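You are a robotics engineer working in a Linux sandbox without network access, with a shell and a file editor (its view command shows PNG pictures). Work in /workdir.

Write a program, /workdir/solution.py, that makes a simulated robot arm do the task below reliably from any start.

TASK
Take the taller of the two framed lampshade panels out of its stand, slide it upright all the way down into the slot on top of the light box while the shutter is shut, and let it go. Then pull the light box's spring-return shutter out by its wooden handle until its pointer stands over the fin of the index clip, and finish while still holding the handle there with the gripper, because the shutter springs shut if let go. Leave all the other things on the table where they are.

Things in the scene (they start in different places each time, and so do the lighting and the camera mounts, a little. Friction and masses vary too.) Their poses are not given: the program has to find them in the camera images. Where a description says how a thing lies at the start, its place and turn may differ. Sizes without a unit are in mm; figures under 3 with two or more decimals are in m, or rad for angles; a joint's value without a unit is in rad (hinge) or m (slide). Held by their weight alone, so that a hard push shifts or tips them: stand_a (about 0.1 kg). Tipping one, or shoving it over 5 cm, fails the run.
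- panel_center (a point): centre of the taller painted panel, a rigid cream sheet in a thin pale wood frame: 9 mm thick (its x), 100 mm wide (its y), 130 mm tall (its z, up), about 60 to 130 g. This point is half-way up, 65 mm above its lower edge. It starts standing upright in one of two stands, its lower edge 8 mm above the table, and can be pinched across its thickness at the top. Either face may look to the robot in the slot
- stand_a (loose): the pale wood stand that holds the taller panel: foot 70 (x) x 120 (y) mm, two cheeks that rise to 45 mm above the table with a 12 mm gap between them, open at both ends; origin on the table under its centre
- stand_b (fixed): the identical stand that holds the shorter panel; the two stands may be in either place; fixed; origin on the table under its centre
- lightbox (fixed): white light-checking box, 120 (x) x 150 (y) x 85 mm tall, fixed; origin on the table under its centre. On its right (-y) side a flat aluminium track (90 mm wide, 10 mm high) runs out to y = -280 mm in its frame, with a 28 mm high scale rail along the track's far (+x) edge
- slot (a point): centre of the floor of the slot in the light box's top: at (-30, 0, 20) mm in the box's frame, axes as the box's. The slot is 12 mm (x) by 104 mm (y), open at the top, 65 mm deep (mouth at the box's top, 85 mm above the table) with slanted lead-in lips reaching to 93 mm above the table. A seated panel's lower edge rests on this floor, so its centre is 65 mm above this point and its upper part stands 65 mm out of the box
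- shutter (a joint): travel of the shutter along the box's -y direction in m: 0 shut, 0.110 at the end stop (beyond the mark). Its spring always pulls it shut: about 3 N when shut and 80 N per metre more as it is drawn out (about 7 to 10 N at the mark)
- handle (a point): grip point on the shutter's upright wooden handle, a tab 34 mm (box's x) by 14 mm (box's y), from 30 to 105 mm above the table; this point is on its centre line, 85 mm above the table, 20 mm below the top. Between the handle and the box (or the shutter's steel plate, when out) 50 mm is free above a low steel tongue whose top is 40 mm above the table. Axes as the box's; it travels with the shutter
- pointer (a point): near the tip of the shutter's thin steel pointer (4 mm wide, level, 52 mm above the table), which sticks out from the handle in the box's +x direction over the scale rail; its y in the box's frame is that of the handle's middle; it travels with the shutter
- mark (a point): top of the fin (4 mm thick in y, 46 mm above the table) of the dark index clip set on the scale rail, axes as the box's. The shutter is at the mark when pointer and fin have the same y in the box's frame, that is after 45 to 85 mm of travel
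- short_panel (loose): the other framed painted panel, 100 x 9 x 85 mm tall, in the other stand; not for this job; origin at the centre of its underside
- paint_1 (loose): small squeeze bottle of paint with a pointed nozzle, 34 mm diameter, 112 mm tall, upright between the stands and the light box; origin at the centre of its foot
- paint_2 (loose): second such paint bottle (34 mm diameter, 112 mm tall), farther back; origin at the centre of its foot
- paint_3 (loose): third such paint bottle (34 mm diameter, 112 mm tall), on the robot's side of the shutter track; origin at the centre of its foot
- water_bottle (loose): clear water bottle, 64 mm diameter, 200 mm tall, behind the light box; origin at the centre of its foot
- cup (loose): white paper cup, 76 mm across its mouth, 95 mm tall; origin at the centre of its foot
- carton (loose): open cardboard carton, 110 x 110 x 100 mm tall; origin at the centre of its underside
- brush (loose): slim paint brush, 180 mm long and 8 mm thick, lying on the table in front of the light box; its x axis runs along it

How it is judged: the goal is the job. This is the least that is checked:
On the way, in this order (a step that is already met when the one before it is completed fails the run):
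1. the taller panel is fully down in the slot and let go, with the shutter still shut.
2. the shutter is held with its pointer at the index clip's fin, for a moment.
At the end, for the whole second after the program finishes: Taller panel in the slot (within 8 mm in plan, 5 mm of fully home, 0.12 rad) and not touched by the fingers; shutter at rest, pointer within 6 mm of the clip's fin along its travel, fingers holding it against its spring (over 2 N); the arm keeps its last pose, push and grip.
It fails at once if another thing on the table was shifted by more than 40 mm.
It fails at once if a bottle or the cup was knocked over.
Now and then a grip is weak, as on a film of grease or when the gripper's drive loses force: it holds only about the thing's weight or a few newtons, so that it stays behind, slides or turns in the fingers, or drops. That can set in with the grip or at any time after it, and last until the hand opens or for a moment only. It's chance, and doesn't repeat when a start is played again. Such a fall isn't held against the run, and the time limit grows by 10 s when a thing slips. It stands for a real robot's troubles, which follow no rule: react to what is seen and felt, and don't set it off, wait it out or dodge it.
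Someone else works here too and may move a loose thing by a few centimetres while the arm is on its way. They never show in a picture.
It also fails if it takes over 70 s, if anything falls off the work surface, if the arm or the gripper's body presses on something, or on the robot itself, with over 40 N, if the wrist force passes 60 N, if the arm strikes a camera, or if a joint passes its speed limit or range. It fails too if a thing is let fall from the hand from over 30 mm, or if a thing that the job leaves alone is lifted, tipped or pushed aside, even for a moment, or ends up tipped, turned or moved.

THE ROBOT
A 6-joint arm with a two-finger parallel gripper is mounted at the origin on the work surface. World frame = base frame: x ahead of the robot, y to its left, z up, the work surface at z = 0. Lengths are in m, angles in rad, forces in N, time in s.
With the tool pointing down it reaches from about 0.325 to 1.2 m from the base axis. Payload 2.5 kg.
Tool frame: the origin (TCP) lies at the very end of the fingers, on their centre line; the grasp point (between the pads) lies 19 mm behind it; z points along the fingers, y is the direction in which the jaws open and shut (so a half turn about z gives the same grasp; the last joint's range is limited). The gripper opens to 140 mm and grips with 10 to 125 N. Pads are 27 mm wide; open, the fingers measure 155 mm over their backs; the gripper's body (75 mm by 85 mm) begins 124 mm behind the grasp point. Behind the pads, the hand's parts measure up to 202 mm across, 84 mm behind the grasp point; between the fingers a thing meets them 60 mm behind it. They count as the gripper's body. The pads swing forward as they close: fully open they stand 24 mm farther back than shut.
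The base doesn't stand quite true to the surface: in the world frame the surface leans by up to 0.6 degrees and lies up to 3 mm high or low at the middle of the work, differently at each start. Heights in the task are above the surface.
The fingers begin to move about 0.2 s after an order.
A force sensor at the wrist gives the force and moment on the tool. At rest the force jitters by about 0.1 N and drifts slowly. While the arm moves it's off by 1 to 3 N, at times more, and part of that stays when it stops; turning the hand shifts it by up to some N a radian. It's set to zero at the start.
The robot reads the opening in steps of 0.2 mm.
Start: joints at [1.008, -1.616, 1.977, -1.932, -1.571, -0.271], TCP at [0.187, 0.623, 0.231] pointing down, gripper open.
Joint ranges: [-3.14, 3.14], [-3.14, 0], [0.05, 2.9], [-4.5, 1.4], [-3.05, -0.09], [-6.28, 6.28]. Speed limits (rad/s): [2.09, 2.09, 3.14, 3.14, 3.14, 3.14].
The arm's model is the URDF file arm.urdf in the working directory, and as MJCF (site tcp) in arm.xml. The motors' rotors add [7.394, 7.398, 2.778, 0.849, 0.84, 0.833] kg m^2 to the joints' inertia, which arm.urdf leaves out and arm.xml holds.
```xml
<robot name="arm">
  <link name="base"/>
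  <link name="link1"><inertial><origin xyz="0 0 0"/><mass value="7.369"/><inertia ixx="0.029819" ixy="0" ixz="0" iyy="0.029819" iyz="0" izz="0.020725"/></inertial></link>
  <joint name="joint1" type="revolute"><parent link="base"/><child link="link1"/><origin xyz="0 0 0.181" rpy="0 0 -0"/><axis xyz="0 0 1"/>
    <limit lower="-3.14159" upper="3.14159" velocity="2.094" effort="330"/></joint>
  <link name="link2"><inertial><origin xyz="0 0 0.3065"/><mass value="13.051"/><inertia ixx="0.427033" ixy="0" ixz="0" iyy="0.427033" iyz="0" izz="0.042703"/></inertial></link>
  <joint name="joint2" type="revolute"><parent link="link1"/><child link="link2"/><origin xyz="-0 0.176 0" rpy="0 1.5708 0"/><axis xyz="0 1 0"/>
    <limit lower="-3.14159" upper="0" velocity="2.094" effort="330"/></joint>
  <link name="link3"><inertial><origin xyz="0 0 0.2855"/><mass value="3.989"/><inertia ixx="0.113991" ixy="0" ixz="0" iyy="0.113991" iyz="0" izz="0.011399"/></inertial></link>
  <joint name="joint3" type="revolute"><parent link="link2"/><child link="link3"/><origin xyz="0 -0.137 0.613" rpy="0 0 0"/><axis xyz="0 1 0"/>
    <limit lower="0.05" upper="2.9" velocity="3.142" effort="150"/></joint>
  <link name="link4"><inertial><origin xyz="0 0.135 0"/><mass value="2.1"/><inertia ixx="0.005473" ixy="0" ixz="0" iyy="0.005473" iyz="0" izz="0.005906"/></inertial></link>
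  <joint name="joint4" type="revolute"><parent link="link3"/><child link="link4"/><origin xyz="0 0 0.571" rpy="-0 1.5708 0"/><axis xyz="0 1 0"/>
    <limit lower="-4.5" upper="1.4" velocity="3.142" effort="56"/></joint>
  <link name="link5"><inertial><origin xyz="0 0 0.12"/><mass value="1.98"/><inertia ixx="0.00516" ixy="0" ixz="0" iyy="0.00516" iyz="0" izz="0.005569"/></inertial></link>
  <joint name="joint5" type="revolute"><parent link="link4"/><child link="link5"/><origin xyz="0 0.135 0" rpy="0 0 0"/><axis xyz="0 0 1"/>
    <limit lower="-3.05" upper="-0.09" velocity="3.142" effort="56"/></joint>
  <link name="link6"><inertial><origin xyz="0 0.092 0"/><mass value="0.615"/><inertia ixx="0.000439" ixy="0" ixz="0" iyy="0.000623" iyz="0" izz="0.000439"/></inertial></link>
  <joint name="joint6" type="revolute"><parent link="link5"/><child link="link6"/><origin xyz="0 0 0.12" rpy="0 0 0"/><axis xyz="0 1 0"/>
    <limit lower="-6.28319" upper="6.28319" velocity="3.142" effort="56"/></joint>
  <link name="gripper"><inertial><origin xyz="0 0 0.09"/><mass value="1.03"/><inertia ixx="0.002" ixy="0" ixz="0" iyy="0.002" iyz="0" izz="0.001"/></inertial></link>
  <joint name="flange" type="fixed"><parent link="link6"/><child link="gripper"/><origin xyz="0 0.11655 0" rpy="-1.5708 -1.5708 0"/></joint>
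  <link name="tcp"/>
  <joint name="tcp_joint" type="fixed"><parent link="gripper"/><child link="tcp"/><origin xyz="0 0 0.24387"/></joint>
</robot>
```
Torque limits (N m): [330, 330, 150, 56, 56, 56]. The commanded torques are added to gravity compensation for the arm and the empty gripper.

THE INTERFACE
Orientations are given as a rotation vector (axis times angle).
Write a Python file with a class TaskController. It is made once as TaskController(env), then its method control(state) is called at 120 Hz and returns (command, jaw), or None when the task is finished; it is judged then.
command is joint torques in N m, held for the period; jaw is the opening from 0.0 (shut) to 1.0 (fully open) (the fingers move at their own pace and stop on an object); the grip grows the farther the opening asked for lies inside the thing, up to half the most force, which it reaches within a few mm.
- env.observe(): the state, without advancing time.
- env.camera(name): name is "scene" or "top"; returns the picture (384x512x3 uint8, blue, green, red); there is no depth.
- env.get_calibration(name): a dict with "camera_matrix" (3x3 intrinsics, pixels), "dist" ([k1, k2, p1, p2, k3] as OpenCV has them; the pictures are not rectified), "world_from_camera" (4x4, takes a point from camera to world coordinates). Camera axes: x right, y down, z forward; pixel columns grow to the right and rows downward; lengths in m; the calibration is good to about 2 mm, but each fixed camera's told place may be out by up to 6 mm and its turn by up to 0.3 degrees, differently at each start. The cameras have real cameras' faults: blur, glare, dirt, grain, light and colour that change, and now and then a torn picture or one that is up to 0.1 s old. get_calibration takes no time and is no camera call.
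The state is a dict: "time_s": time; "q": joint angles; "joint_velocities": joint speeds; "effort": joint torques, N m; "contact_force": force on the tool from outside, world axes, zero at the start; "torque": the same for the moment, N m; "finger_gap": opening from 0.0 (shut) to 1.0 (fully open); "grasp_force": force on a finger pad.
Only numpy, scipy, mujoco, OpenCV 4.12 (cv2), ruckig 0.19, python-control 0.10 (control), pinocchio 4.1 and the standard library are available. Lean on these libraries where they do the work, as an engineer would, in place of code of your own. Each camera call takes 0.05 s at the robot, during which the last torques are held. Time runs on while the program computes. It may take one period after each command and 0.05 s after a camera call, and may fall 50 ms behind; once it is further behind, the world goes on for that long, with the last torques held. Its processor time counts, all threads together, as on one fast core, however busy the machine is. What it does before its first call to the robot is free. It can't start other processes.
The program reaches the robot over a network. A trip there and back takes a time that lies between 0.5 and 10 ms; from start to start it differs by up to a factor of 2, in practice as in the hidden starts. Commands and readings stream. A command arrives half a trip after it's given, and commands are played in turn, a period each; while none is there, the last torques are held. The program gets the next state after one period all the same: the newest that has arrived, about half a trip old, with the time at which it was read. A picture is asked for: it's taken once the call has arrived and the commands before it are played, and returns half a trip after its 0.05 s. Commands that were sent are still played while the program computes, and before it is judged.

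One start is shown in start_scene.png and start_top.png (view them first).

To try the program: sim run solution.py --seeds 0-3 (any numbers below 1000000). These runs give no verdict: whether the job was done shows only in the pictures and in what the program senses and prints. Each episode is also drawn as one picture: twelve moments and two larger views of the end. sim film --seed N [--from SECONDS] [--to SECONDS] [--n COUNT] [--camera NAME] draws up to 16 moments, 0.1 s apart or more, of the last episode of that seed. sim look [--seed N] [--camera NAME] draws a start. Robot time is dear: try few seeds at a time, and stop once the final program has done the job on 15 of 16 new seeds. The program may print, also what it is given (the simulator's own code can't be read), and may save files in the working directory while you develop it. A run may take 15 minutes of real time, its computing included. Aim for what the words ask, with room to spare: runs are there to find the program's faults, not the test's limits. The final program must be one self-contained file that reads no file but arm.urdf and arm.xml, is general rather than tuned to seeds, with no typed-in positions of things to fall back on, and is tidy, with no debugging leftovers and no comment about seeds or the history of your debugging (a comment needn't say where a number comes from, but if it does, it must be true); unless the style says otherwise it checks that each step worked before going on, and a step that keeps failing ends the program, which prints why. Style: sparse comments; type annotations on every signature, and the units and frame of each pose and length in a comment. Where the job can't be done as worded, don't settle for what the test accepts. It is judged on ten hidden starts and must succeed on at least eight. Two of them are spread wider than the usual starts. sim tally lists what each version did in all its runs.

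View /workdir/start_scene.png

View /workdir/start_top.png

```bash
cd /workdir; ls -la; cat arm.xml; sim --help; nproc; python -V
```

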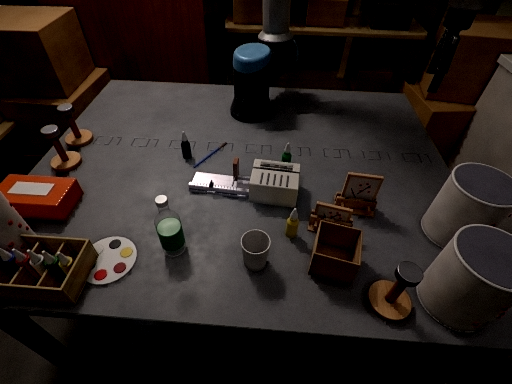

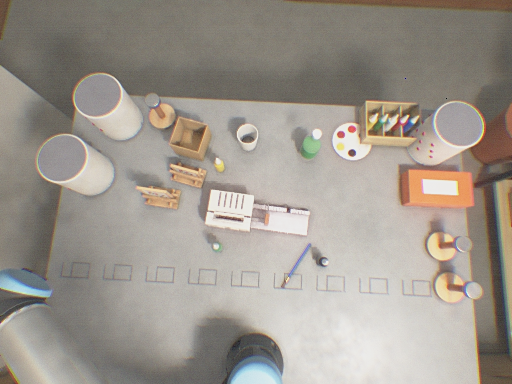

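```text
total 552
drwxr-xr-x  3 agent agent   4096 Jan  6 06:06 .
drwxr-xr-x 23 root  root    4096 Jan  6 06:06 ..
-rw-r--r--  1 agent agent   2862 Jan  1  1970 arm.urdf
-rw-r--r--  1 agent agent   1916 Jan  1  1970 arm.xml
drwxr-xr-x  2 agent agent   4096 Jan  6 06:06 pics
-rw-r--r--  1 agent agent 228777 Jan  1  1970 start_scene.png
-rw-r--r--  1 agent agent 313085 Jan  1  1970 start_top.png
<mujoco model="arm">
  <compiler angle="radian" eulerseq="XYZ"/>
  <worldbody>
    <body name="link1" pos="0 0 0.181" euler="0 0 -0">
      <joint name="joint1" axis="0 0 1" range="-3.14159 3.14159" armature="7.39"/>
      <inertial pos="0 0 0" mass="7.369" fullinertia="0.029819 0.029819 0.020725 0 0 0"/>
      <body name="link2" pos="-0 0.176 0" euler="0 1.5708 0">
        <joint name="joint2" axis="0 1 0" range="-3.14159 0" armature="7.4"/>
        <inertial pos="0 0 0.3065" mass="13.051" fullinertia="0.427033 0.427033 0.042703 0 0 0"/>
        <body name="link3" pos="0 -0.137 0.613" euler="0 0 0">
          <joint name="joint3" axis="0 1 0" range="0.05 2.9" armature="2.78"/>
          <inertial pos="0 0 0.2855" mass="3.989" fullinertia="0.113991 0.113991 0.011399 0 0 0"/>
          <body name="link4" pos="0 0 0.571" euler="-0 1.5708 0">
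            <joint name="joint4" axis="0 1 0" range="-4.5 1.4" armature="0.849"/>
            <inertial pos="0 0.135 0" mass="2.1" fullinertia="0.005473 0.005473 0.005906 0 0 0"/>
            <body name="link5" pos="0 0.135 0" euler="0 0 0">
              <joint name="joint5" axis="0 0 1" range="-3.05 -0.09" armature="0.84"/>
              <inertial pos="0 0 0.12" mass="1.98" fullinertia="0.00516 0.00516 0.005569 0 0 0"/>
              <body name="link6" pos="0 0 0.12" euler="0 0 0">
                <joint name="joint6" axis="0 1 0" range="-6.28319 6.28319" armature="0.833"/>
                <inertial pos="0 0.092 0" mass="0.615" fullinertia="0.000439 0.000623 0.000439 0 0 0"/>
                <body name="gripper" pos="0 0.11655 0" euler="-1.5708 -1.5708 0">
                  <inertial pos="0 0 0.090" mass="1.03" diaginertia="0.002 0.002 0.001"/>
                  <site name="tcp" pos="0 0 0.24387"/>
                </body>
              </body>
            </body>
          </body>
        </body>
      </body>
    </body>
  </worldbody>
</mujoco>usage: sim [-h] {run,look,film,tally} ...

positional arguments:
  {run,look,film,tally}

options:
  -h, --help            show this help message and exit
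4
Python 3.13.15
```

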